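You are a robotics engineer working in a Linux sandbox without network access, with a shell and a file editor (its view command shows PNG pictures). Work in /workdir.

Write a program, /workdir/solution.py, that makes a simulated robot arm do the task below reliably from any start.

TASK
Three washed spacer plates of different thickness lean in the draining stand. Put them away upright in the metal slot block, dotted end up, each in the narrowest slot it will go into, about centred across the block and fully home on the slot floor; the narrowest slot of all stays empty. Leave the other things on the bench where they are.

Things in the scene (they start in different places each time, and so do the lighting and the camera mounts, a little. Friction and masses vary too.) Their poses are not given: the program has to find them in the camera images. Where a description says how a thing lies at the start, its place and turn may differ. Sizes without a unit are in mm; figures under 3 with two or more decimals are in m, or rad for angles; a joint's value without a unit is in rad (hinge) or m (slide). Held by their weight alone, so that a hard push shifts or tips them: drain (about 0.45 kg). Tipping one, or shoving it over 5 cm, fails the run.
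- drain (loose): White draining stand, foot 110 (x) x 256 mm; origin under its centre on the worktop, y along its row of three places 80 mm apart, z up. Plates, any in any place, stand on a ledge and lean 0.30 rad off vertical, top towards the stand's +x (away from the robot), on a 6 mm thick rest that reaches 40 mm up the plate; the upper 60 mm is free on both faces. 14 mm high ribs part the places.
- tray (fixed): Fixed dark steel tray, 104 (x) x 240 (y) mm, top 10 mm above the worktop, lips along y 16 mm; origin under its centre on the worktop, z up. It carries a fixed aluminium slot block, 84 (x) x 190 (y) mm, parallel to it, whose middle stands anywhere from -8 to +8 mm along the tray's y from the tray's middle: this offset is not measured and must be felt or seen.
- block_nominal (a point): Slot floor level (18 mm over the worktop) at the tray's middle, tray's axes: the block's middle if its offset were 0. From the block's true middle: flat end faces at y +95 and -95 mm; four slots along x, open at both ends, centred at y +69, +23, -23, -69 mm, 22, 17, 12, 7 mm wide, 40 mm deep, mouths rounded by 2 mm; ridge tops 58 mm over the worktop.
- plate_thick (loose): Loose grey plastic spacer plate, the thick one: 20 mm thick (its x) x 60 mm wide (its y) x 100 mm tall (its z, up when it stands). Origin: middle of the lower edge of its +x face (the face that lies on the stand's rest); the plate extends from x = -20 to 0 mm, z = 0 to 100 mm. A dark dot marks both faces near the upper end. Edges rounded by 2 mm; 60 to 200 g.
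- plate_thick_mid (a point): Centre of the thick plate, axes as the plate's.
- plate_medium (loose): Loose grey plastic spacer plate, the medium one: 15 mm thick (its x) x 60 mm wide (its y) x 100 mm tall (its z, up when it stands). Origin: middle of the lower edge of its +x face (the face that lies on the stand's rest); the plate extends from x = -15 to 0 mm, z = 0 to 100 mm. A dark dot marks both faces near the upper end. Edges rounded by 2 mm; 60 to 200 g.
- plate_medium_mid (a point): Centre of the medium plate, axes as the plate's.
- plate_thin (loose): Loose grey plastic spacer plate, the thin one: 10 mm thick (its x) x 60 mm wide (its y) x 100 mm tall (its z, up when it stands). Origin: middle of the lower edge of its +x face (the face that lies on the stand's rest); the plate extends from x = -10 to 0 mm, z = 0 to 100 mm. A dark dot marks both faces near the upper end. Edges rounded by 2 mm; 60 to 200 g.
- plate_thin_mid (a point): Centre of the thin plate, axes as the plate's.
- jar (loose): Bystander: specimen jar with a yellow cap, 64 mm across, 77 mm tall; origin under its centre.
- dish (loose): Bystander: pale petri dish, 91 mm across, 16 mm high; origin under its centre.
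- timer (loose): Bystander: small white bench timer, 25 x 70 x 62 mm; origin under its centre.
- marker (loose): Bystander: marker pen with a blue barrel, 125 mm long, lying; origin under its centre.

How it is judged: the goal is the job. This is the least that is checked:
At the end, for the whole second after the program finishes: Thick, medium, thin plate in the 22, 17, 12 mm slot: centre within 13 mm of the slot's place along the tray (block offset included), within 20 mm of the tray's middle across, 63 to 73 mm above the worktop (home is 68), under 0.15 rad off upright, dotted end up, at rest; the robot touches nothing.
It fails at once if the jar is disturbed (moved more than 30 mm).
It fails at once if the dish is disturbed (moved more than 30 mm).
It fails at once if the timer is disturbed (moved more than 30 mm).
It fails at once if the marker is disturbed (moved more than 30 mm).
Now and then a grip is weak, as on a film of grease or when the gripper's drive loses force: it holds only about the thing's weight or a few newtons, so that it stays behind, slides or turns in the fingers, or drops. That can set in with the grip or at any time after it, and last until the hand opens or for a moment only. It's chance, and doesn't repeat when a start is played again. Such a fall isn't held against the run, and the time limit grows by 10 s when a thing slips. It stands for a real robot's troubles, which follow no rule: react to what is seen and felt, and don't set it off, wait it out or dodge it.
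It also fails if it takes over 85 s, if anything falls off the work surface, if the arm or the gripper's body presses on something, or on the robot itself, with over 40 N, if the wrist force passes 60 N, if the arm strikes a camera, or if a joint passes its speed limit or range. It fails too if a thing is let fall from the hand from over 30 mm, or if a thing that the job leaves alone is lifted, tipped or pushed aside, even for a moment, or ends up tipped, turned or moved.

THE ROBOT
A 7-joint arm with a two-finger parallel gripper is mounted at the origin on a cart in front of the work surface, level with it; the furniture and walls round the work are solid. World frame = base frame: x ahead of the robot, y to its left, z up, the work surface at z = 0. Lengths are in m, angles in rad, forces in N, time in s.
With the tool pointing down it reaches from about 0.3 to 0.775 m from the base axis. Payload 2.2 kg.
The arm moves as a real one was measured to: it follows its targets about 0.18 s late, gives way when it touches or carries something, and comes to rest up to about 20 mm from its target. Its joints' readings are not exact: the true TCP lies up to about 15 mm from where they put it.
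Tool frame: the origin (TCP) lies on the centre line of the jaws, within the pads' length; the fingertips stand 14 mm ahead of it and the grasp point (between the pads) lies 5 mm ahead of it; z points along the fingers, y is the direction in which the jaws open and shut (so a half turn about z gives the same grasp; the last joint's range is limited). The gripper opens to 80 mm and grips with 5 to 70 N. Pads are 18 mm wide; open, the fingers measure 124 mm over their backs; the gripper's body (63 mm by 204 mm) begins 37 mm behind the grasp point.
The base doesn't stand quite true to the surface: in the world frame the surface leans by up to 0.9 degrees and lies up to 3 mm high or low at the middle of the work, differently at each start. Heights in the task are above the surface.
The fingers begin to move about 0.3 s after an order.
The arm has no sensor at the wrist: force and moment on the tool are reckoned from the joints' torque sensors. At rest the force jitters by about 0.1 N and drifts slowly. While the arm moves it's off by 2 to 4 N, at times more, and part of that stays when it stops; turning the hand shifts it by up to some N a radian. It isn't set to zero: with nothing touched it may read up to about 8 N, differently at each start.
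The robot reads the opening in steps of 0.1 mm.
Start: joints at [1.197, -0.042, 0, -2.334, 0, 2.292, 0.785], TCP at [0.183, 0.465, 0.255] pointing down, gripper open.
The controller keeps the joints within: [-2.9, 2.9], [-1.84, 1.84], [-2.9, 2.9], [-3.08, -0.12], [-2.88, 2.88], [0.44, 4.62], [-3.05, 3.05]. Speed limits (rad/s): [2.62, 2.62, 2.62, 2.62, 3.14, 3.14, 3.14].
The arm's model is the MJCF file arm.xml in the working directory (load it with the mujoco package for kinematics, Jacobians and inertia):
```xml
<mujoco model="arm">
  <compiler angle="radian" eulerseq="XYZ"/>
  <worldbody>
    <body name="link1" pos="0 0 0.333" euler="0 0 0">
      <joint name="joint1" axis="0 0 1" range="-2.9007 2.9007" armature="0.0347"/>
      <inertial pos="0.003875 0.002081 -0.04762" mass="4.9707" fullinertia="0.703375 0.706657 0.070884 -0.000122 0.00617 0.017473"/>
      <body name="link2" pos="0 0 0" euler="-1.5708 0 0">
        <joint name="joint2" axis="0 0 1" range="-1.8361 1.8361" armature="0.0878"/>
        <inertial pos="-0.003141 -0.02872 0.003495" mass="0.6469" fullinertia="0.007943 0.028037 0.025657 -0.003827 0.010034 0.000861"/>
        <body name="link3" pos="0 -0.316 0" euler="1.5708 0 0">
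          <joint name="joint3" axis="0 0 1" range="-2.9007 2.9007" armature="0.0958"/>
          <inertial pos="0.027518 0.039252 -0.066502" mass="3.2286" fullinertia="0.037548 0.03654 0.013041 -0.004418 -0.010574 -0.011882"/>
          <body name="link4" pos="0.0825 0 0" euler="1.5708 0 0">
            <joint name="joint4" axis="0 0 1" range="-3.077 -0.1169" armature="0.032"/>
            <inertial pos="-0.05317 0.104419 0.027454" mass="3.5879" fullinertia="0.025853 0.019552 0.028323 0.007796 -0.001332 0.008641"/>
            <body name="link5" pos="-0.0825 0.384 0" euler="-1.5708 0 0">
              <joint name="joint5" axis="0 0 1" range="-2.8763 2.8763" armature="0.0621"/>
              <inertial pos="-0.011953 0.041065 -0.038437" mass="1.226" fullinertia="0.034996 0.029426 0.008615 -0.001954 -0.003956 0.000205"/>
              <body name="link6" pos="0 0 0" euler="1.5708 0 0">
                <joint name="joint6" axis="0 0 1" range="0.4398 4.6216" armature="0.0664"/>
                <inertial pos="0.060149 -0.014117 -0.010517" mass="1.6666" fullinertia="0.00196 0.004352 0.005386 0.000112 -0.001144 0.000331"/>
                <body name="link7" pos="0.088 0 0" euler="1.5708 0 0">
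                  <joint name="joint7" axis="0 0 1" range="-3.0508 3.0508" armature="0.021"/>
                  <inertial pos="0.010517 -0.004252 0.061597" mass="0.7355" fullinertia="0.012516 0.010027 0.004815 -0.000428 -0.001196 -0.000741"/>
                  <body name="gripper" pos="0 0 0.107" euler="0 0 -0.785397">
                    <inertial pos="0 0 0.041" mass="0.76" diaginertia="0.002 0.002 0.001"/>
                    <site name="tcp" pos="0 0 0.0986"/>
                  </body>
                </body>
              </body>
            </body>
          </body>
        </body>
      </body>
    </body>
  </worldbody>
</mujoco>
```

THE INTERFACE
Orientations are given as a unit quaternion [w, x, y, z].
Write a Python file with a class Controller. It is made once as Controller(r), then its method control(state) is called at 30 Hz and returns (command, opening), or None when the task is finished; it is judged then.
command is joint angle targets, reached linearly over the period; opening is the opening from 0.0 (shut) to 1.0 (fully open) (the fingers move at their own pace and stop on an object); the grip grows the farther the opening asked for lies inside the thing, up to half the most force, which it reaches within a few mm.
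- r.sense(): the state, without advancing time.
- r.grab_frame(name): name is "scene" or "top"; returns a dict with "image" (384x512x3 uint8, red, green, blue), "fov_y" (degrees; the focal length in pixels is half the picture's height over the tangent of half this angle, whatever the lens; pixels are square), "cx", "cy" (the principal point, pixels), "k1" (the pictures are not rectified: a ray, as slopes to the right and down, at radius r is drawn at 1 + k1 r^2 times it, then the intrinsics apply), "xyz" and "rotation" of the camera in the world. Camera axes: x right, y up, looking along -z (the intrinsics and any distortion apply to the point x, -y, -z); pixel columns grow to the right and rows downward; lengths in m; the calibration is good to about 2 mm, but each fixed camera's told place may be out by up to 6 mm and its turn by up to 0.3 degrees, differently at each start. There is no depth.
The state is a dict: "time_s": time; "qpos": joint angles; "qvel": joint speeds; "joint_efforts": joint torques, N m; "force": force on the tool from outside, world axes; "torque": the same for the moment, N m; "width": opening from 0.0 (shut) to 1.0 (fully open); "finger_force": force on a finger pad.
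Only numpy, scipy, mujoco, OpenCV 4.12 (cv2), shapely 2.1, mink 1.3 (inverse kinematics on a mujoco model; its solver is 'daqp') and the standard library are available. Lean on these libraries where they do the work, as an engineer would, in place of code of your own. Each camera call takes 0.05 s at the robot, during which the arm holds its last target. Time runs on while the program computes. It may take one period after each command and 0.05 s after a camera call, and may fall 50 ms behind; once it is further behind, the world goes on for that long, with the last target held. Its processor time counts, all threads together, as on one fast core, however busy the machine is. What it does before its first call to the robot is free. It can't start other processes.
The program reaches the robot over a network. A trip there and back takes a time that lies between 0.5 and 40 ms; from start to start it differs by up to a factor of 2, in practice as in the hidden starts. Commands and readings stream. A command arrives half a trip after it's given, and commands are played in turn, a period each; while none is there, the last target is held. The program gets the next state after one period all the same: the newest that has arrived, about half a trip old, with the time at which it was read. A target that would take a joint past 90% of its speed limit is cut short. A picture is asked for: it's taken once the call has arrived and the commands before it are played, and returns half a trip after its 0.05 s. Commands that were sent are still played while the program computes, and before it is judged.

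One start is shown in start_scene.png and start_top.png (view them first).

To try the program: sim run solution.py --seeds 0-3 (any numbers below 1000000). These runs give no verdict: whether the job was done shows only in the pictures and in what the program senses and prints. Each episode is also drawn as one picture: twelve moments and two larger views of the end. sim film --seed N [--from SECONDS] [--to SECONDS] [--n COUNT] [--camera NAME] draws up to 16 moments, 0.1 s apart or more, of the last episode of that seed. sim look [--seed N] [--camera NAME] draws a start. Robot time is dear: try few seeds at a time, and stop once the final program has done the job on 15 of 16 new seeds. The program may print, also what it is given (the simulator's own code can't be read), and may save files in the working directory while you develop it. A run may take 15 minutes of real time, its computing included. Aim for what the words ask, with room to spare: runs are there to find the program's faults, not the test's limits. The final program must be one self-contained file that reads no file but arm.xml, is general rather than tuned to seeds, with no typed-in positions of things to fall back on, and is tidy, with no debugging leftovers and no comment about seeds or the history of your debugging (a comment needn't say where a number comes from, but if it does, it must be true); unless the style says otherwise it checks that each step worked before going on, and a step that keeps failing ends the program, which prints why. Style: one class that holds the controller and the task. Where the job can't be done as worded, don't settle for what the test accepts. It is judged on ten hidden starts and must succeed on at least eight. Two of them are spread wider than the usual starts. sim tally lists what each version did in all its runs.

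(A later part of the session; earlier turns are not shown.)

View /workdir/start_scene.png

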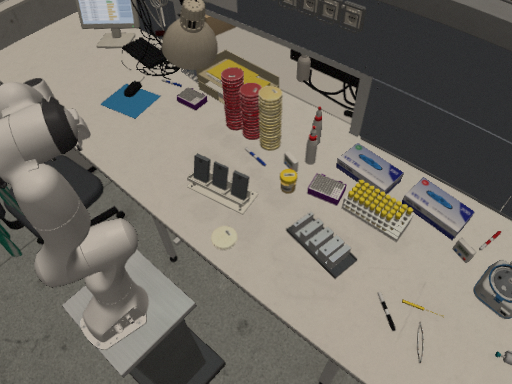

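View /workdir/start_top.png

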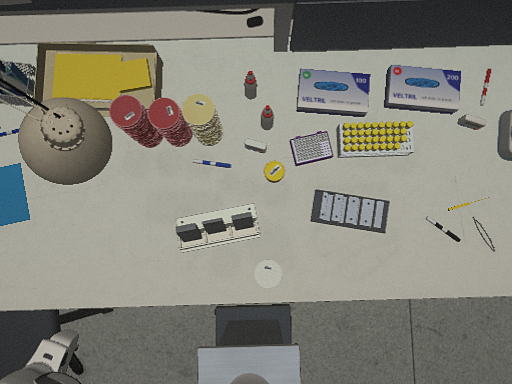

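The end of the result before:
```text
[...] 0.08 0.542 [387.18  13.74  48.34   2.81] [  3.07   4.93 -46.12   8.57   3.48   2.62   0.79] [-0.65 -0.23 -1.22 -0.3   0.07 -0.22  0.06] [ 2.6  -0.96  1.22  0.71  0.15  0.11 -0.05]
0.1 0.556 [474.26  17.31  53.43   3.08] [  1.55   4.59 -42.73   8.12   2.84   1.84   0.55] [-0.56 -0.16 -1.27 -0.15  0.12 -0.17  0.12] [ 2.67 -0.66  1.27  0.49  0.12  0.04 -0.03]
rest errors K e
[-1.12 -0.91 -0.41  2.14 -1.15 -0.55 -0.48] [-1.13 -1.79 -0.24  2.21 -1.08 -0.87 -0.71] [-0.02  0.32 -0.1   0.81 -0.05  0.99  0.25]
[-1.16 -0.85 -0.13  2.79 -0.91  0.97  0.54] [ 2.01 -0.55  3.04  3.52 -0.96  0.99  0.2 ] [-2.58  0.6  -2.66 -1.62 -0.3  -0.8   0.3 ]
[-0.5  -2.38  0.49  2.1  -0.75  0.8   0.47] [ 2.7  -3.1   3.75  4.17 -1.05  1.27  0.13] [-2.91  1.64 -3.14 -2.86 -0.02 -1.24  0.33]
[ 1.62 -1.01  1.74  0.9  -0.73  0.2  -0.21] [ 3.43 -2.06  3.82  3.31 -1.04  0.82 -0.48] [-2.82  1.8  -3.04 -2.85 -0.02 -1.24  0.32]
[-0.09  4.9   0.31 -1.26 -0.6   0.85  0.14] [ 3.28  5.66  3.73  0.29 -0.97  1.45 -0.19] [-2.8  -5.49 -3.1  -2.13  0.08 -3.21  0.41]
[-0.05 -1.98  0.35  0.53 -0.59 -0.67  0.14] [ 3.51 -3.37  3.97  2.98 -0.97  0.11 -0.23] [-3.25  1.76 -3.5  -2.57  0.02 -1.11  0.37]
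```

```bash
cd /workdir; cat > idn.py <<'E'
import pickle,glob,numpy as np,mujoco
np.set_printoptions(precision=2,suppress=True,linewidth=170)
m=mujoco.MjModel.from_xml_path('arm.xml');d=mujoco.MjData(m)
for fn in sorted(glob.glob('data/x_*')):
  log,pics,info=pickle.load(open(fn,'rb'))
  t=np.array([l[0]['time_s'] for l in log]);qt=np.array([l[1] for l in log]);V=np.array([l[0]['qvel'] for l in log]);acc=np.gradient(V,t,axis=0)
  for dl in (.02,.04,.06,.08,.1):
    A=[];b=[]
    for i,(st,*_) in enumerate(log):
        if 16.6<t[i]<19.1: continue
        q,v=st['qpos'],st['qvel'];d.qpos[:]=q;d.qvel[:]=0;mujoco.mj_forward(m,d);g=d.qfrc_bias.copy();d.qvel[:]=v;mujoco.mj_forward(m,d)
        Ma=np.zeros(7);mujoco.mj_mulM(m,d,Ma,acc[i]);tau=Ma+d.qfrc_bias-g
        Jp=np.zeros((3,7));Jr=np.zeros((3,7));mujoco.mj_jacSite(m,d,Jp,Jr,0)
        e=np.array([np.interp(t[i]-dl,t,qt[:,j]) for j in range(7)])-q
        for j in range(7):
            if abs(v[j])<.01: continue
            I=np.eye(7)[j]
            A.append(np.r_[(Jp.T@Jp@e)[j],(Jr.T@Jr@e)[j],-(Jp.T@Jp@v)[j],-(Jr.T@Jr@v)[j],-I*v[j],-I*np.sign(v[j]),I]);b.append(tau[j]-[40,30,50,25,35,25,10][j]*e[j])
    A=np.array(A);b=np.array(b);x=np.linalg.lstsq(A,b,rcond=None)[0]
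    print(dl,np.std(A@x-b).round(3),x[:4],x[4:11],x[11:18],x[18:])
E
python idn.py
```

```text
0.02 0.648 [52.48  2.66  5.57  0.2 ] [  8.39   7.3  -43.81   6.92   7.31   5.27   2.09] [0.48 0.73 0.64 0.63 0.62 0.5  0.33] [ 0.34  0.47  0.18 -0.54  0.01  0.2  -0.1 ]
0.04 0.54 [101.64   8.08  13.37   1.34] [  7.59   6.87 -32.     6.65   6.7    4.58   1.86] [0.46 0.77 0.62 0.67 0.7  0.55 0.42] [ 0.34  0.69  0.18 -0.67  0.05  0.14 -0.07]
0.06 0.426 [162.07  13.34  21.04   2.25] [  6.75   6.44 -19.16   6.41   6.02   3.77   1.63] [0.45 0.82 0.57 0.72 0.78 0.61 0.5 ] [ 0.38  0.92  0.17 -0.82  0.09  0.08 -0.05]
0.08 0.31 [232.2   17.43  27.72   2.77] [ 5.88  6.02 -5.88  6.18  5.28  2.86  1.4 ] [0.48 0.87 0.48 0.79 0.84 0.66 0.56] [ 0.43  1.16  0.16 -0.96  0.13  0.01 -0.02]
0.1 0.208 [310.44  19.53  32.64   2.82] [4.97 5.61 6.88 6.   4.52 1.84 1.18] [0.55 0.92 0.34 0.88 0.87 0.7  0.59] [ 0.52  1.39  0.16 -1.09  0.16 -0.05 -0.  ]
0.02 0.26 [133.18  -0.69  17.67   0.  ] [8.86 6.98 1.74 7.3  6.23 4.35 2.01] [0.51 0.74 0.28 0.69 0.63 0.5  0.25] [ 0.6   0.68 -0.28 -0.63  0.14  0.12 -0.04]
0.04 0.216 [170.42   1.06  22.5    0.37] [7.86 6.53 2.03 6.95 5.45 3.87 1.79] [0.54 0.78 0.28 0.76 0.67 0.51 0.28] [ 0.62  0.82 -0.28 -0.72  0.14  0.09 -0.03]
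0.06 0.176 [214.33   3.74  27.08   0.86] [6.8  6.12 2.33 6.54 4.68 3.31 1.56] [0.57 0.82 0.26 0.83 0.73 0.54 0.32] [ 0.65  0.98 -0.26 -0.82  0.14  0.05 -0.01]
0.08 0.145 [265.43   7.6   31.04   1.45] [5.68 5.78 2.6  6.06 3.93 2.69 1.3 ] [0.61 0.86 0.24 0.92 0.79 0.59 0.39] [ 0.68  1.17 -0.24 -0.96  0.15  0.    0.01]
0.1 0.134 [327.69  12.89  34.56   2.1 ] [4.47 5.52 2.84 5.52 3.25 1.98 1.01] [0.65 0.9  0.21 1.03 0.87 0.66 0.48] [ 0.72  1.39 -0.21 -1.12  0.16 -0.05  0.04]
```

```bash
cd /workdir; cat > loc.py <<'E'
import numpy as np,mujoco,mink,sys,collections
from scipy.spatial.transform import Rotation
np.set_printoptions(precision=1,suppress=True,linewidth=170)
KQ=np.array([40,30,50,25,35,25,10.]);KX=np.array([400,400,400,15,15,15.]);DQ=np.array([4,6,5,5,3,2,1.]);DX=np.array([37,37,37,2,2,2.])
FR=np.array([.7,.95,.5,1.05,.85,.7,.5]);BI=np.array([.6,1.45,0,-1.15,.15,0,0])
def jac(m,d):
    J=np.zeros((6,7));mujoco.mj_jacSite(m,d,J[:3],J[3:],0);return J
class Plant:
    def __init__(s,rng,q0):
        s.m=mujoco.MjModel.from_xml_path('arm.xml');s.m.opt.gravity[:]=0;s.m.opt.timestep=1/900;s.m.dof_frictionloss[:]=FR*rng.uniform(.75,1.25,7);s.m.dof_solimp[:]=[.9999,.9999,.001,.5,2];s.m.dof_solref[:]=[.004,1]
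        s.d=mujoco.MjData(s.m);s.d.qpos[:]=q0;s.b=BI+rng.normal(0,.25,7)*FR;s.buf=collections.deque([q0]*int(rng.uniform(.07,.12)*900));s.last=q0
    def step(s,qt):
        for i in range(30):
            s.buf.append(s.last+(qt-s.last)*(i+1)/30);t=s.buf.popleft()
            mujoco.mj_step1(s.m,s.d);J=jac(s.m,s.d)
            s.d.qfrc_applied[:]=(np.diag(KQ)+J.T*KX@J)@(t-s.d.qpos)-(np.diag(DQ)+J.T*DX@J)@s.d.qvel-s.b;mujoco.mj_step2(s.m,s.d)
        s.last=qt
m=mujoco.MjModel.from_xml_path('arm.xml');d=mujoco.MjData(m)
def fk(q):
    d.qpos[:]=q;mujoco.mj_kinematics(m,d);mujoco.mj_comPos(m,d);return d.site_xpos[0].copy(),d.site_xmat[0].reshape(3,3).copy()
q0=np.array([1.197,-.042,0,-2.334,0,2.292,.785])
cfg=mink.Configuration(m);task=mink.FrameTask('tcp','site',1.,.3);post=mink.PostureTask(m,[0,0,.02,0,0,0,0]);post.set_target(np.zeros(7))
def ik(p,R):
    task.set_target(mink.SE3.from_rotation_and_translation(mink.SO3.from_matrix(R),p))
    for _ in range(2): cfg.integrate_inplace(mink.solve_ik(cfg,[task,post],1.,'daqp',1e-6),1.)
    return cfg.q.copy()
cfg.update(q0);p0,R0=fk(q0);Q=[];marks=[];slow=[]
D=np.diag([1,-1,-1.]);G=Rotation.from_euler('y',.3).as_matrix()@np.array([[0,1,0],[1,0,0],[0,0,-1.]])
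for p,R,T,W in [([.5,.2,.18],G,2,.6),([.48,.2,.11],G,1,.6),([.52,.2,.25],G,1,0),([.5,-.15,.23],D,2,0),([.5,-.15,.12],D,1,.6),([.5,-.17,.12],D,1,.3),([.5,-.165,.16],D,.7,0),([.5,-.2,.145],D,.7,.6),([.5,-.2,.1],D,1.5,1.5)]:
    w=Rotation.from_matrix(R@R0.T).as_rotvec();n=int(T*30);p=np.array(p)
    for i in range(1,n+1):
        u=i/n;u=u**3*(10-15*u+6*u*u);Q.append(ik(p0+u*(p-p0),Rotation.from_rotvec(w*u).as_matrix()@R0))
    Q+=[Q[-1]]*int(W*30);p0,R0=p,R
    if W>.5: marks.append(len(Q)-1)
Q=np.array(Q)
def trial(seed,kp,ki,kf,dl,v0=.01,kd=1.):
    P=Plant(np.random.default_rng(seed),q0);I=BI.copy();hist=collections.deque([q0]*5,5);E=[]
    for k,qr in enumerate(Q):
        q=P.d.qpos.copy();qv=P.d.qvel.copy();hist.append(qr);h=np.array(hist)
        v=(h[-1]-h[-2])*30;a=(h[-1]-2*h[-2]+h[-3])*900;e=.7*h[-4]+.3*h[-5]-q
        fk(qr);J=jac(m,d);mujoco.mj_crb(m,d);K=np.diag(KQ)+J.T*KX@J;Dm=np.diag(DQ)+J.T*DX@J;Ma=np.zeros(7);mujoco.mj_mulM(m,d,Ma,a)
        calm=np.abs(v).max()<.25
        I+=calm*ki*FR*np.clip(e/.004,-1,1)/30
        tau=Dm@v+Ma+I+kf*FR*np.tanh(v/v0+e/dl)+kp*K@np.clip(e,-.01,.01)
        P.step(qr+np.linalg.solve(K,tau))
        pa,Ra=fk(q);pb,Rb=fk(.7*h[-4]+.3*h[-5]);E.append(np.r_[pa+Ra[:,2]*.08-pb-Rb[:,2]*.08,Rotation.from_matrix(Ra@Rb.T).as_rotvec()]*1e3)
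    return np.array(E)
if __name__=='__main__':
  for kp,ki,kf,dl in [(0,0,1,1),(0,1,.9,.003),(0,1,.7,.002),(0,2,.7,.002),(0,.5,.8,.002),(.5,1,.8,.003),(.5,1,.6,.002),(.5,2,.6,.003),(0,1,.8,.001),(0,1,.8,.005),(0,2,.8,.005),(0,3,.5,.003)]:
    E=np.array([trial(s,kp,ki,kf,dl) for s in range(6)])
    print(kp,ki,kf,dl,'marks',np.sqrt((E[:,marks]**2).mean((0,1))),'insert',np.sqrt((E[:,-90:]**2).mean((0,1))),np.abs(E[:,-90:,1]).max().round(1),'max',np.abs(E[...,:3]).max().round(1))
E
python loc.py
```

```text
0 0 1 1 marks [1.1 0.9 1.5 3.1 2.7 4.2] insert [1.1 1.  1.2 1.5 2.7 3.8] 1.6 max 12.5
0 1 0.9 0.003 marks [0.6 0.5 0.7 1.2 1.2 1.7] insert [0.6 0.5 1.1 0.7 1.7 1.2] 1.3 max 13.8
0 1 0.7 0.002 marks [0.6 0.6 0.8 1.2 1.4 1.9] insert [0.5 0.4 0.7 0.6 1.4 0.9] 1.3 max 15.2
0 2 0.7 0.002 marks [0.8 0.6 0.7 1.2 2.7 2. ] insert [0.9 0.5 1.9 1.1 2.9 1.6] 1.7 max 14.2
0 0.5 0.8 0.002 marks [0.8 0.7 0.7 1.6 2.3 2.1] insert [0.5 0.6 1.  0.9 1.5 1. ] 1.0 max 13.8
0.5 1 0.8 0.003 marks [0.5 0.4 0.6 0.9 1.2 1.3] insert [0.5 0.3 0.9 0.5 1.3 1. ] 0.8 max 12.1
0.5 1 0.6 0.002 marks [0.6 0.4 0.7 1.  1.4 1.6] insert [0.4 0.3 1.  0.6 1.3 1.2] 1.0 max 11.7
0.5 2 0.6 0.003 marks [0.5 0.4 0.6 0.5 1.5 1.4] insert [0.7 0.3 1.2 0.8 2.  0.9] 0.8 max 13.1
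0 1 0.8 0.001 marks [0.5 0.4 0.6 0.6 1.3 1.3] insert [0.4 0.4 1.  0.6 1.4 0.8] 1.1 max 13.8
0 1 0.8 0.005 marks [0.7 0.7 0.9 1.7 1.9 2.3] insert [0.6 0.4 1.2 1.1 2.2 1.4] 1.2 max 13.4
0 2 0.8 0.005 marks [0.7 0.6 0.7 1.1 2.  1.7] insert [0.9 0.4 1.7 1.  2.6 0.9] 1.7 max 13.8
0 3 0.5 0.003 marks [1.5 1.3 1.1 2.3 5.5 3.7] insert [1.6 1.1 2.8 2.7 5.  3.1] 4.1 max 16.4
```

```bash
cd /workdir; cat > solution.py <<'E'
"""Move three spacer plates from the draining stand into their slots."""
import itertools
from collections import deque, namedtuple

import cv2
import mink
import mujoco
import numpy as np
from scipy.spatial.transform import Rotation

cv2.setNumThreads(1)

RATE = 30
UP = np.array([0., 0., 1.])

# The things (m, rad). Plates are numbered thick, medium, thin, as are their slots.
NAMES = ("thick", "medium", "thin")
THICKNESS = (.020, .015, .010)
HALF_WIDTH, HALF_HEIGHT = .030, .050
SLOTS = ((.069, .022), (.023, .017), (-.023, .012), (-.069, .007))
BLOCK_END, RIDGE, FLOOR = .095, .058, .018
LEAN, PITCH, LEDGE = .30, .080, .028

# The hand, along the tool's z from the TCP.
STROKE, PAD, TIP, PALM = .080, .005, .014, -.032
GRIP_DEPTH = .023   # from the plate's top to the pads' middle
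CARRY = .150        # height of a carried plate's lower edge

# The arm's impedance, friction and torque bias, approximately as seen in logged moves.
JOINT_K = np.diag([40., 30, 50, 25, 35, 25, 10])
JOINT_D = np.diag([4., 6, 5, 5, 3, 2, 1])
TOOL_K = np.diag([400., 400, 400, 15, 15, 15])
TOOL_D = np.diag([37., 37, 37, 2, 2, 2])
FRICTION = np.array([.7, .95, .5, 1.05, .85, .7, .5])
BIAS = np.array([.6, 1.45, 0, -1.15, .15, 0, 0])

View = namedtuple("View", "grey position axes focal centre k1")
Box = namedtuple("Box", "layer material centre axes half")
Pose = namedtuple("Pose", "p R")

SUB = 4  # sub-pixels per pixel side when drawing
CORNERS = np.array(list(itertools.product((-1., 1.), repeat=3)))
FACES = ((0, -1, [0, 1, 3, 2]), (0, 1, [4, 5, 7, 6]), (1, -1, [0, 1, 5, 4]),
         (1, 1, [2, 3, 7, 6]), (2, -1, [0, 2, 6, 4]), (2, 1, [1, 3, 7, 5]))


def turn(axis, angle):
    return Rotation.from_rotvec(np.eye(3)["xyz".index(axis)] * angle).as_matrix()


def compose(a, b):
    return Pose(a.p + a.R @ b.p, a.R @ b.R)


def invert(a):
    return Pose(-a.R.T @ a.p, a.R.T)


def moved(a, by):
    return Pose(a.p + by, a.R)


class Controller:
    def __init__(self, r):
        self.robot = r
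        self.model = mujoco.MjModel.from_xml_path("arm.xml")
        self.data = mujoco.MjData(self.model)
        self.ik_state = mink.Configuration(self.model)
        self.ik_tool = mink.FrameTask("tcp", "site", 1., .3)
        self.ik_elbow = mink.PostureTask(self.model, [0, 0, .02, 0, 0, 0, 0])
        self.ik_elbow.set_target(np.zeros(7))
        self.trim = BIAS.copy()
        self.soft = False
        self.opening = STROKE
        self.steps = self.job()

    def control(self, state):
        self.state = state
        try:
            next(self.steps)
        except StopIteration:
            return None
        return self.servo(), self.opening / STROKE

    # ------------------------------------------------------------------ the job

    def job(self):
        self.q_park = self.q_ref = np.array(self.state["qpos"])
        self.history = deque([self.q_ref] * 5, 5)
        self.first = self.look()
        self.find_block()
        self.find_stand()
        self.offset = {}
        yield
        for i in range(3):
            ok = yield from self.pick(i)
            if ok:
                yield from self.place(i)
        yield from self.travel_to(self.q_park)
        yield from self.wait(.3)
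        self.look()

    def pick(self, i):
        plate = self.plates[i]
        axis = plate.R[:, 2]
        self.held = Pose(np.array([0, 0, PAD - GRIP_DEPTH + HALF_HEIGHT]),
                         np.array([[0., 1, 0], [1, 0, 0], [0, 0, -1]]))
        grasp = compose(plate, invert(self.held))
        if "stand" not in self.offset:
            yield from self.calibrate_at(grasp)
        else:
            self.opening = THICKNESS[i] + .030
            above = moved(grasp, self.offset["stand"] + .050 * axis)
            yield from self.travel(moved(above, .025 * UP))
            yield from self.move(above, .3)
        yield from self.move(moved(grasp, self.offset["stand"]), .1)
        yield from self.settle()
        yield from self.fingers(0.)
        self.say("width", self.width(), self.state["finger_force"])
        yield from self.move(moved(self.aim(), (CARRY - LEDGE) * UP), .25)
        return True

    def calibrate_at(self, grasp):
        """Find where the joint readings put what the cameras see, over a standing plate."""
        self.opening = STROKE
        down = grasp.R[:, 2]
        view = self.first[1]._replace(centre=self.first[1].centre + self.stand_shift)
        eye = (view.position - grasp.p) @ grasp.R
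        azimuth = np.arctan2(eye[1], eye[0])
        twist = min(((azimuth - a + np.pi) % (2 * np.pi) - np.pi for a in (.55, -.55, 2.59, -2.59)), key=abs)
        above = Pose(grasp.p - .065 * down + .02 * UP, grasp.R @ turn("z", twist))
        yield from self.travel(above)
        yield from self.settle()
        offset, sight = self.see_pad(view)
        yield
        yield from self.move(moved(grasp, offset - .045 * down), .25)
        yield from self.move(moved(grasp, offset - .005 * down), .1)
        touched = yield from self.probe(down, .045)
        palm = grasp.p + (PAD - PALM - GRIP_DEPTH) * down
        offset += sight * ((self.tool().p - palm - offset) @ down) / (sight @ down)
        self.say("palm", touched, offset)
        self.offset["stand"] = offset

    def over_block(self, y, bottom):
        """Tool pose, in joint readings, that has the held plate upright at y along the block."""
        plate = compose(self.block, Pose(np.array([0, y, bottom + HALF_HEIGHT]), turn("z", -np.pi / 2)))
        return moved(compose(plate, invert(self.held)), self.offset.get("block", self.offset["stand"]))

    def place(self, i):
        y = SLOTS[i][0]
        along = self.block.R[:, 1]
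        if "block" not in self.offset:
            face = BLOCK_END + THICKNESS[i] / 2
            yield from self.travel(self.over_block(face + .018, CARRY))
            yield from self.move(self.over_block(face + .018, RIDGE + .012), .25)
            hit = yield from self.probe(-UP, .030, speed=.05)
            touched = yield from self.probe(-along, .040)
            miss = (self.tool().p - self.over_block(face, 0).p) @ along
            self.offset["block"] = self.offset["stand"] + miss * along
            self.say("end", hit, touched, miss)
            yield from self.move(moved(self.aim(), .005 * along), .1)
            yield from self.move(moved(self.aim(), .04 * UP), .25)
            yield from self.move(self.over_block(y, CARRY), .25)
        else:
            yield from self.travel(self.over_block(y, CARRY))
        yield from self.settle()
        self.see_held(i)
        yield
        yield from self.move(self.over_block(y, RIDGE + .010), .25)
        for shift in (0, .003, -.003, .006, -.006):
            yield from self.move(self.over_block(y + shift, RIDGE + .008), .1)
            yield from self.settle()
            yield from self.probe(-UP, .080, speed=.04, give=.011)
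            error = (self.tool().p - self.over_block(y, FLOOR).p) @ self.block.R
            self.say("insert", shift, error, self.width())
            if error[2] < .015:
                break
            yield from self.move(self.over_block(y + shift, RIDGE + .008), .1)
        self.offset["block"] = self.offset["block"] + error[1] * along
        yield from self.fingers(THICKNESS[i] + .007)
        yield from self.move(moved(self.aim(), .085 * UP), .25)

    def say(self, *what):
        print(f"{self.state['time_s']:5.1f}", *[np.round(w, 4) if not isinstance(w, str) else w for w in what])

    # ------------------------------------------------------------------ the arm

    def kinematics(self, q):
        self.data.qpos[:] = q
        mujoco.mj_kinematics(self.model, self.data)
        return Pose(self.data.site_xpos[0].copy(), self.data.site_xmat[0].reshape(3, 3).copy())

    def tool(self):
        return self.kinematics(self.state["qpos"])

    def aim(self):
        return self.kinematics(self.q_ref)

    def due(self):
        """The reference that the newest state should have reached, given the loop's delay."""
        return .7 * self.history[1] + .3 * self.history[0]

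    def width(self):
        return self.state["width"] * STROKE

    def solve(self, pose, q, rounds=2):
        self.ik_state.update(q)
        self.ik_tool.set_target(mink.SE3.from_rotation_and_translation(mink.SO3.from_matrix(pose.R), pose.p))
        for _ in range(rounds):
            step = mink.solve_ik(self.ik_state, [self.ik_tool, self.ik_elbow], 1., "daqp", 1e-6)
            self.ik_state.integrate_inplace(step / max(1., np.abs(step).max() / .5), 1.)
        return self.ik_state.q.copy()

    def servo(self):
        """Joint targets that make up for the arm's lag, friction and sag."""
        self.history.append(self.q_ref)
        *_, before, last, now = self.history
        speed, acceleration = (now - last) * RATE, (now - 2 * last + before) * RATE ** 2
        error = np.zeros(7) if self.soft else self.due() - self.state["qpos"]
        self.data.qpos[:] = now
        mujoco.mj_forward(self.model, self.data)
        jacobian, inertial = np.zeros((6, 7)), np.zeros(7)
        mujoco.mj_jacSite(self.model, self.data, jacobian[:3], jacobian[3:], 0)
        mujoco.mj_mulM(self.model, self.data, inertial, acceleration)
        if np.abs(speed).max() < .25:
            self.trim += .8 * FRICTION * np.clip(error / .004, -1, 1) / RATE
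            self.trim = np.clip(self.trim, BIAS - 2 * FRICTION, BIAS + 2 * FRICTION)
        torque = (self.trim + inertial + (JOINT_D + jacobian.T @ TOOL_D @ jacobian) @ speed
                  + .8 * FRICTION * np.tanh(speed / .01 + error / .002))
        stiffness = JOINT_K + jacobian.T @ TOOL_K @ jacobian
        return now + np.linalg.solve(stiffness, torque) + .5 * np.clip(error, -.01, .01)

    @staticmethod
    def ease(duration):
        u = np.linspace(0, 1, int(max(duration, .3) * RATE) + 1)[1:]
        return u ** 3 * (10 - 15 * u + 6 * u ** 2)

    def wait(self, duration):
        for _ in range(round(duration * RATE)):
            yield

    def travel(self, pose):
        yield from self.travel_to(self.solve(pose, self.q_ref, 15))

    def travel_to(self, q):
        start = self.q_ref
        self.soft = False
        for u in self.ease(.7 + np.max(np.abs(q - start) * [1, 1.2, 1, 1, .8, .8, .55])):
            self.q_ref = start + u * (q - start)
            yield

    def move(self, pose, speed):
        """Straight move of the tool."""
        start = self.aim()
        self.soft = False
        twist = Rotation.from_matrix(pose.R @ start.R.T).as_rotvec()
        for u in self.ease(.3 + max(np.linalg.norm(pose.p - start.p) / speed, np.linalg.norm(twist))):
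            here = Pose(start.p + u * (pose.p - start.p), Rotation.from_rotvec(u * twist).as_matrix() @ start.R)
            self.q_ref = self.solve(here, self.q_ref)
            yield

    def settle(self):
        yield from self.wait(.15)
        for _ in range(RATE):
            if np.linalg.norm(self.tool().p - self.aim().p) < .001 and np.abs(self.state["qvel"]).max() < .02:
                return
            yield

    def probe(self, direction, reach, speed=.025, give=.004):
        """Advance until the tool is held back by `give`; True if it was, and the arm then rests there."""
        start, gone = self.aim(), 0.
        for tick in range(int((reach / speed + .4) * RATE)):
            gone = min(reach, gone + speed / RATE * min(1., (tick + 1) / 5))
            self.q_ref = self.solve(moved(start, gone * direction), self.q_ref)
            yield
            behind = (self.kinematics(self.due()).p - self.tool().p) @ direction
            self.soft = behind > .003
            if behind > give:
                yield from self.wait(.2)
                yield from self.relax()
                return True
        return False

    def relax(self):
        """Take the load off whatever the tool presses on."""
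        start, end = self.q_ref, np.array(self.state["qpos"])
        self.soft = True
        for u in np.linspace(0, 1, 7)[1:]:
            self.q_ref = start + u * (end - start)
            self.history.extend([self.q_ref] * 2)
            yield

    def fingers(self, opening):
        self.opening = opening
        yield from self.wait(.45)
        for _ in range(RATE):
            before = self.width()
            yield from self.wait(.1)
            if abs(self.width() - before) < .0003:
                return

    # ------------------------------------------------------------------ the cameras

    def grab(self, name):
        frame = self.robot.grab_frame(name)
        grey = cv2.cvtColor(frame["image"].astype(np.float32), cv2.COLOR_RGB2GRAY)
        axes = Rotation.from_quat(np.roll(frame["rotation"], -1)).as_matrix() * [1, -1, -1]
        focal = grey.shape[0] / 2 / np.tan(np.radians(frame["fov_y"]) / 2)
        return View(grey, np.array(frame["xyz"]), axes, focal, np.array([frame["cx"], frame["cy"]]), frame["k1"])

    def look(self):
        return [self.grab("top"), self.grab("scene")]

    @staticmethod
    def project(view, points):
        ray = (points - view.position) @ view.axes
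        slope = ray[..., :2] / ray[..., 2:]
        return view.centre + view.focal * slope * (1 + view.k1 * (slope ** 2).sum(-1, keepdims=True))

    def outline(self, view, box):
        return self.project(view, box.centre + (CORNERS * box.half) @ box.axes.T)

    def draw(self, view, boxes, shift, low, size):
        """Label image of the boxes' visible faces: one label per material and face direction."""
        labels = np.zeros(size[::-1] * SUB, np.uint8)
        for box in sorted(boxes, key=lambda b: (b.layer, -np.linalg.norm(b.centre - view.position))):
            corners = np.round(((self.outline(view, box) + shift - low + .5) * SUB - .5) * 16).astype(np.int32)
            eye = (view.position - box.centre) @ box.axes
            for axis, side, face in FACES:
                if eye[axis] * side > box.half[axis]:
                    cv2.fillConvexPoly(labels, corners[face], 1 + 3 * box.material + axis, cv2.LINE_8, 4)
        return labels

    @staticmethod
    def shade(labels, shades):
        small = cv2.resize(cv2.LUT(labels, shades), None, fx=1 / SUB, fy=1 / SUB, interpolation=cv2.INTER_AREA)
        return cv2.GaussianBlur(small, (0, 0), .55)

    def fit(self, views, model, guess, step, spread, rounds=10, backdrops=None, hidden=()):
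        """Render-and-compare fit of model(parameters) -> (boxes, pixel shift of the last view).

        Each kind of face gets the grey that suits it best. Returns the parameters and the share
        of the pictures' variance that the model explains, in the worse view.
        """
        guess, step, spread = (np.array(a, float) for a in (guess, step, spread))
        x, pure = guess.copy(), np.eye(256, dtype=np.float32)
        for _ in range(rounds):
            hessian, gradient, explained = np.diag((step / spread) ** 2), (guess - x) * step / spread ** 2, []
            models = [model(x + d) for d in [0, *np.diag(step), *-np.diag(step)]]
            for n, view in enumerate(views):
                last = n == len(views) - 1
                corners = np.concatenate([self.outline(view, b) for b in models[0][0]]) + last * models[0][1]
                limit = np.array(view.grey.shape[::-1])
                low = np.clip(corners.min(0) - 6, 0, limit - 4).astype(int)
                size = np.clip(corners.max(0) + 6, low + 4, limit).astype(int) - low
                window = np.s_[low[1]:low[1] + size[1], low[0]:low[0] + size[0]]
                labels = [self.draw(view, boxes, last * shift, low, size) for boxes, shift in models]
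                near = cv2.dilate(labels[0][SUB // 2::SUB, SUB // 2::SUB], np.ones((9, 9), np.uint8)) > 0
                near &= self.draw(view, hidden, 0, low, size)[SUB // 2::SUB, SUB // 2::SUB] == 0
                if near.sum() < 30:
                    explained.append(0.)
                    continue
                seen = view.grey[window][near]
                back = backdrops[n][window][near] / seen.mean() if backdrops else 1.
                kinds = np.union1d([0], np.flatnonzero(np.bincount(labels[0][::2, ::2].ravel())))
                cover = np.stack([self.shade(labels[0], pure[k])[near] for k in kinds], 1)
                cover[:, 0] *= back
                weight = np.ones(len(seen))
                for _ in range(3):
                    greys = np.linalg.solve(cover.T * weight @ cover + .5 * np.eye(len(kinds)),
                                            cover.T * weight @ seen + .5 * seen.mean())
                    residual = seen - cover @ greys
                    weight = 1 / (1 + (residual / 25) ** 2)
                shades = (greys[1:] @ pure[kinds[1:]]).astype(np.float32)
                drawn = np.array([self.shade(a, shades)[near] + greys[0] * back * self.shade(a, pure[0])[near]
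                                  for a in labels[1:]])
                slope = (drawn[:len(x)] - drawn[len(x):]) / 2
                hessian += slope * weight @ slope.T / 30 ** 2
                gradient += slope * weight @ residual / 30 ** 2
                explained.append(1 - np.mean(residual ** 2) / np.var(seen))
            change = np.linalg.solve(hessian, gradient)
            x += change * step
            if np.abs(change).max() < .04:
                break
        return x, min(explained)

    def search(self, view, height, pattern):
        """Place and turn (x, y, yaw) at which a pattern best matches the bench seen from above."""
        cell, half = .004, 40
        grid = np.stack(np.meshgrid(np.arange(.15, .88, cell), np.arange(-.65, .65, cell), [height],
                                    indexing="ij"), -1)[:, :, 0]
        pixels = self.project(view, grid).astype(np.float32)
        plan = cv2.remap(cv2.GaussianBlur(view.grey, (0, 0), .8), pixels, None, cv2.INTER_LINEAR,
                         borderMode=cv2.BORDER_REPLICATE)
        u, v = np.mgrid[-half:half + 1, -half:half + 1] * cell
        found = []
        for yaw in np.arange(-.88, .89, .08):
            template, mask = pattern(np.cos(yaw) * u + np.sin(yaw) * v, np.cos(yaw) * v - np.sin(yaw) * u)
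            score = cv2.matchTemplate(plan, template.astype(np.float32), cv2.TM_CCOEFF_NORMED,
                                      mask=mask.astype(np.float32))
            score = np.nan_to_num(score, posinf=0.)
            a, b = np.unravel_index(score.argmax(), score.shape)
            found.append((score[a, b], *grid[a + half, b + half, :2], yaw))
        return max(found)[1:]

    @staticmethod
    def block_boxes(block, tray_y):
        edges = [BLOCK_END] + [y + side * width / 2 for y, width in SLOTS for side in (1, -1)] + [-BLOCK_END]
        parts = [(-5, 1, (0, tray_y, .005), (.052, .12, .005)), (-4, 1, (.049, tray_y, .013), (.003, .12, .003)),
                 (-3, 2, (0, 0, .014), (.042, BLOCK_END, .004)), (-1, 1, (-.049, tray_y, .013), (.003, .12, .003))]
        parts += [(-2, 2, (0, (a + b) / 2, .038), (.042, (a - b) / 2, .02)) for a, b in zip(edges[::2], edges[1::2])]
        return [Box(layer, material, block.p + block.R @ at, block.R, np.array(half))
                for layer, material, at, half in parts]

    @staticmethod
    def plate_box(plate, thickness):
        """A plate as it looks: its rounded edges take about 2 mm off each size."""
        return Box(0, 0, plate.p, plate.R, np.array([thickness / 2, HALF_WIDTH, HALF_HEIGHT]) - [.001, .0005, .0005])

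    def find_block(self):
        def pattern(x, y):
            return (~((abs(x) < .052) & (abs(y) < .12)) + .7 * ((abs(x) < .04) & (abs(y) < BLOCK_END)),
                    (abs(x) < .07) & (abs(y) < .14))

        def pose(x):
            return Pose(np.array([x[0], x[1], 0]), turn("z", x[2]))

        x, quality = self.fit(self.first, lambda x: (self.block_boxes(pose(x), x[3]), x[4:]),
                              [*self.search(self.first[0], .02, pattern), 0, 0, 0],
                              [.002, .002, .02, .002, .7, .7], [.05, .05, .5, .01, 5, 5], 16)
        self.block, self.tray_y, self.block_shift = pose(x), x[3], x[4:]
        self.say("block", x, quality)

    def find_stand(self):
        def pattern(x, y):
            return (~((abs(x) < .021) & (abs(y) < .11) & (abs((y + PITCH / 2) % PITCH - PITCH / 2) < .032)),
                    (abs(x) < .05) & (abs(y) < .14))

        def poses(x):
            axes = turn("z", x[3]) @ turn("y", LEAN)
            return [Pose(x[:3] + axes @ [-x[4 + k] / 2, PITCH * (k - 1) + x[7 + k], HALF_HEIGHT], axes)
                    for k in range(3)]

        x0, y0, yaw = self.search(self.first[0], .09, pattern)
        x, quality = self.fit(self.first, lambda x: ([self.plate_box(*a) for a in zip(poses(x), x[4:7])], x[10:]),
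                              [x0 - .008, y0, LEDGE, yaw, *[.015] * 3, 0, 0, 0, *self.block_shift],
                              [.002] * 3 + [.02] + [.002] * 6 + [.7] * 2,
                              [.05, .05, .004, .5] + [.01] * 3 + [.005] * 3 + [2] * 2, 16)
        self.plates = [poses(x)[k] for k in np.argsort(-x[4:7])]
        self.stand_shift = x[10:]
        self.say("stand", x, quality)

    def see_pad(self, before):
        """Offset of the joint readings across the line of sight, from the black pad facing the camera."""
        view = self.grab("scene")._replace(centre=before.centre)
        tool = self.tool()
        side = -np.sign((view.position - tool.p) @ tool.R[:, 1])
        pad = Box(0, 0, tool.p + tool.R @ [0, side * (self.width() / 2 + .002), PAD], tool.R,
                  np.array([.009, .002, .009]))
        expected = self.project(view, pad.centre)
        low, size = np.round(expected).astype(int) - 14, np.array([29, 29])
        window = np.s_[low[1]:low[1] + 29, low[0]:low[0] + 29]
        bench = np.percentile(before.grey, 75)
        dark, was_dark = (np.clip((.55 - v.grey[window] / bench) / .3, 0, 1) for v in (view, before))
        template = self.shade(self.draw(view, [pad], 0, low + 8, size - 16), np.float32(np.arange(256) > 0))
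        score = cv2.matchTemplate(np.float32(dark * (1 - .6 * was_dark)), template, cv2.TM_CCORR) / template.sum()
        _, best, _, at = cv2.minMaxLoc(cv2.resize(score, None, fx=8, fy=8, interpolation=cv2.INTER_CUBIC))
        shift = (np.array(at) + .5) / 8 - .5 - 8
        slope = (self.project(view, pad.centre + .001 * np.eye(3)) - expected).T / .001
        sight = pad.centre - view.position
        self.say("pad", shift, best, -np.linalg.pinv(slope) @ shift)
        self.debug = (view, [pad], shift)
        return -np.linalg.pinv(slope) @ shift, sight / np.linalg.norm(sight)

    def see_held(self, i):
        """Measure how the plate sits between the pads."""
        view = self.grab("scene")
        view = view._replace(centre=view.centre + self.block_shift)
        tool = moved(self.tool(), -self.offset["block"])
        hand = [Box(0, 0, tool.p + tool.R @ at, tool.R, np.array(half))
                for at, half in (((0, 0, PALM - .04), (.033, .106, .042)), ((0, 0, -.008), (.015, .028, .027)))]

        def held(x):
            return compose(Pose(np.array([x[0], 0, x[1]]), turn("y", x[2])), self.held)

        x, quality = self.fit([view], lambda x: ([self.plate_box(compose(tool, held(x)), THICKNESS[i])], 0.),
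                              [0, 0, 0], [.002, .002, .03], [.03, .03, .5], 20, [self.first[1].grey], hand)
        self.held = held(x)
        self.say("held", x, quality)
        self.debug = (view, [self.plate_box(compose(tool, self.held), THICKNESS[i])] + hand, 0)
E
cat > wrap.txt <<'E'

import pickle
Base=Controller
class Controller(Base):
    def __init__(s,r):
        super().__init__(r);s.L=[];s.P=[];s.F=[];s.debug=None
    def grab(s,name):
        v=super().grab(name);s.F.append((s.state['time_s'],name,tuple(v._replace(grey=v.grey.astype(np.uint8)))));return v
    def control(s,st):
        out=super().control(st)
        if s.debug is not None:
            v,b,sh=s.debug;s.P.append((v.grey.astype(np.uint8),[s.outline(v,x)+sh for x in b]));s.debug=None
        s.L.append((st,s.q_ref,s.due(),s.soft,s.opening))
        if out is None or (st['time_s']>83 and len(s.L)%45==0):
            key=int(abs(s.F[0][2][1][0])*1e6);pickle.dump((s.L,s.P,s.F),open(f'data/r_{key}.pkl','wb'))
            if out is None: print('key',key)
        return out
E
cat > go.sh <<'E'
cat solution.py wrap.txt > dev.py; sim run dev.py --seeds $1
E
cat > dbg.py <<'E'
import pickle,sys,cv2,numpy as np
rows=[]
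for key in sys.argv[1:]:
    L,P,F=pickle.load(open(f'data/r_{key}.pkl','rb'));row=[]
    for g,outs in P[:5]:
        c=np.round(outs[0].mean(0)).astype(int)
        im=cv2.cvtColor(cv2.resize(cv2.getRectSubPix(g,(61,61),tuple(map(float,c))),None,fx=6,fy=6,interpolation=cv2.INTER_CUBIC),cv2.COLOR_GRAY2BGR)
        for k,o in enumerate(outs): cv2.polylines(im,[cv2.convexHull(((o-c+30.5)*6).astype(np.int32))],True,(0,0,255) if k==0 else (255,100,0))
        row.append(im)
    row+=[np.zeros((366,366,3),np.uint8)]*(5-len(row));rows.append(np.hstack(row))
cv2.imwrite('o.png',np.vstack(rows))
E
sh go.sh 0-1
```

```text
seed 0: stopped at 7.15 s: the program stopped with an error, or used up its computing time (7.15 s, 0.68 s of it while the program computed)
  peaks (forces smoothed over 0.04 s; joint_speed as a share of its limit): {'wrist_N': 8.38, 'joint_speed': 0.51}
  printed:
    Traceback (most recent call last):
      File "/workdir/dev.py", line 500, in control
        out=super().control(st)
      File "/workdir/dev.py", line 80, in control
        next(self.steps)
        ~~~~^^^^^^^^^^^^
      File "/workdir/dev.py", line 96, in job
        ok = yield from self.pick(i)
             ^^^^^^^^^^^^^^^^^^^^^^^
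      File "/workdir/dev.py", line 110, in pick
        yield from self.calibrate_at(grasp)
      File "/workdir/dev.py", line 141, in calibrate_at
        self.say("palm", touched, offset)
        ~~~~~~~~^^^^^^^^^^^^^^^^^^^^^^^^^
      File "/workdir/dev.py", line 184, in say
        print(f"{self.state['time_s']:5.1f}", *[np.round(w, 4) if not isinstance(w, str) else w for w in what])
                                                ~~~~~~~~^^^^^^
    numpy._core._exceptions._UFuncOutputCastingError: Cannot cast ufunc 'multiply' output from dtype('float64') to dtype('bool') with casting rule 'same_kind'
      0.0 block [ 0.4709  0.2128  0.1095 -0.0058 -1.1241 -0.5279] 0.8785
      0.0 stand [ 5.4350e-01 -3.2560e-01  2.6700e-02 -2.2810e-01  1.0800e-02  2.0800e-02
      1.5400e-02 -7.5000e-03  5.0000e-04 -1.6000e-03 -1.0591e+00  2.3520e-01] 0.901
      4.3 pad [-1.5625  0.3125] 0.5113 [ 0.0032 -0.0034  0.0012]
seed 1: stopped at 6.46 s: the program stopped with an error, or used up its computing time (6.46 s, 0.66 s of it while the program computed)
  peaks (forces smoothed over 0.04 s; joint_speed as a share of its limit): {'wrist_N': 9.41, 'joint_speed': 0.43}
  printed:
    Traceback (most recent call last):
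      File "/workdir/dev.py", line 500, in control
        out=super().control(st)
      File "/workdir/dev.py", line 80, in control
        next(self.steps)
        ~~~~^^^^^^^^^^^^
      File "/workdir/dev.py", line 96, in job
        ok = yield from self.pick(i)
             ^^^^^^^^^^^^^^^^^^^^^^^
      File "/workdir/dev.py", line 110, in pick
        yield from self.calibrate_at(grasp)
      File "/workdir/dev.py", line 141, in calibrate_at
        self.say("palm", touched, offset)
        ~~~~~~~~^^^^^^^^^^^^^^^^^^^^^^^^^
      File "/workdir/dev.py", line 184, in say
        print(f"{self.state['time_s']:5.1f}", *[np.round(w, 4) if not isinstance(w, str) else w for w in what])
                                                ~~~~~~~~^^^^^^
    numpy._core._exceptions._UFuncOutputCastingError: Cannot cast ufunc 'multiply' output from dtype('float64') to dtype('bool') with casting rule 'same_kind'
      0.0 block [ 0.5305 -0.229  -0.0459 -0.003   2.8074 -0.3727] 0.8645
      0.0 stand [ 4.693e-01  1.770e-01  2.650e-02  2.103e-01  2.110e-02  1.630e-02
      1.120e-02  1.100e-03 -2.600e-03 -5.000e-04  2.305e+00 -9.580e-01] 0.8715
      3.6 pad [-3.9375  1.5625] 0.6398 [ 0.0126 -0.0068  0.0026]
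seed 0 drawn, picture: /workdir/pics/film_8_0.png
seed 1 drawn, picture: /workdir/pics/film_8_1.png
2 run
```

```bash
cd /workdir; sed -i 's/np.round(w, 4) if not isinstance(w, str) else w/np.round(np.array(w, float), 4).tolist() if not isinstance(w, str) else w/' solution.py; sh go.sh 0-1
```

```text
seed 0: ran (55.71 s, 0.64 s of it while the program computed)
  peaks (forces smoothed over 0.04 s; joint_speed as a share of its limit): {'wrist_N': 15.78, 'joint_speed': 0.72}
  printed:
      0.0 block [0.4709, 0.2128, 0.1095, -0.0058, -1.1241, -0.5279] 0.8785
      0.0 stand [0.5435, -0.3256, 0.0267, -0.2281, 0.0108, 0.0208, 0.0154, -0.0075, 0.0005, -0.0016, -1.0591, 0.2352] 0.901
      4.3 pad [-1.5625, 0.4375] 0.5064 [0.0034, -0.0032, 0.0014]
      7.1 palm 1.0 [-0.0025, -0.0059, 0.0096]
      9.8 width 0.0199 34.3672
     15.4 end 0.0 1.0 0.0027
     18.0 held [-0.0098, -0.0069, -0.0485] 0.9925
     22.1 insert 0.0 [0.0005, 0.0006, 0.0043] 0.0197
     28.3 width 0.0148 34.4631
     32.1 held [-0.0097, 0.0175, -0.176] 0.7013
     36.6 insert 0.0 [0.0031, 0.0002, -0.0161] 0.0147
     42.9 width 0.0097 34.8969
     46.7 held [-0.0162, 0.0231, -0.1513] 0.5679
     51.2 insert 0.0 [0.0002, -0.0003, -0.0239] 0.0097
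    key 482077
seed 1: ran (53.19 s, 0.62 s of it while the program computed)
  peaks (forces smoothed over 0.04 s; joint_speed as a share of its limit): {'wrist_N': 14.93, 'joint_speed': 0.88}
  printed:
      0.0 block [0.5305, -0.229, -0.0459, -0.003, 2.8074, -0.3727] 0.8645
      0.0 stand [0.4693, 0.177, 0.0265, 0.2103, 0.0211, 0.0163, 0.0112, 0.0011, -0.0026, -0.0005, 2.305, -0.958] 0.8715
      3.6 pad [-3.9375, 1.5625] 0.641 [0.0126, -0.0068, 0.0026]
      6.4 palm 1.0 [0.0088, -0.0116, 0.0087]
      9.1 width 0.0197 34.3998
     14.4 end 0.0 1.0 -0.0021
     17.0 held [0.0009, -0.0073, -0.0427] 0.9941
     21.2 insert 0.0 [0.0002, -0.0004, 0.0015] 0.0197
     26.9 width 0.0149 34.0432
     30.1 held [0.0048, -0.0065, -0.1488] 0.7426
     34.3 insert 0.0 [0.0022, -0.001, 0.0046] 0.0147
     40.1 width 0.0097 34.9033
     43.6 held [0.0115, -0.0038, -0.5031] 0.6965
     47.9 insert 0.0 [0.0034, -0.0013, 0.0076] 0.0097
    key 498648
seed 0 drawn, picture: /workdir/pics/film_10_0.png
seed 1 drawn, picture: /workdir/pics/film_10_1.png
2 run
```

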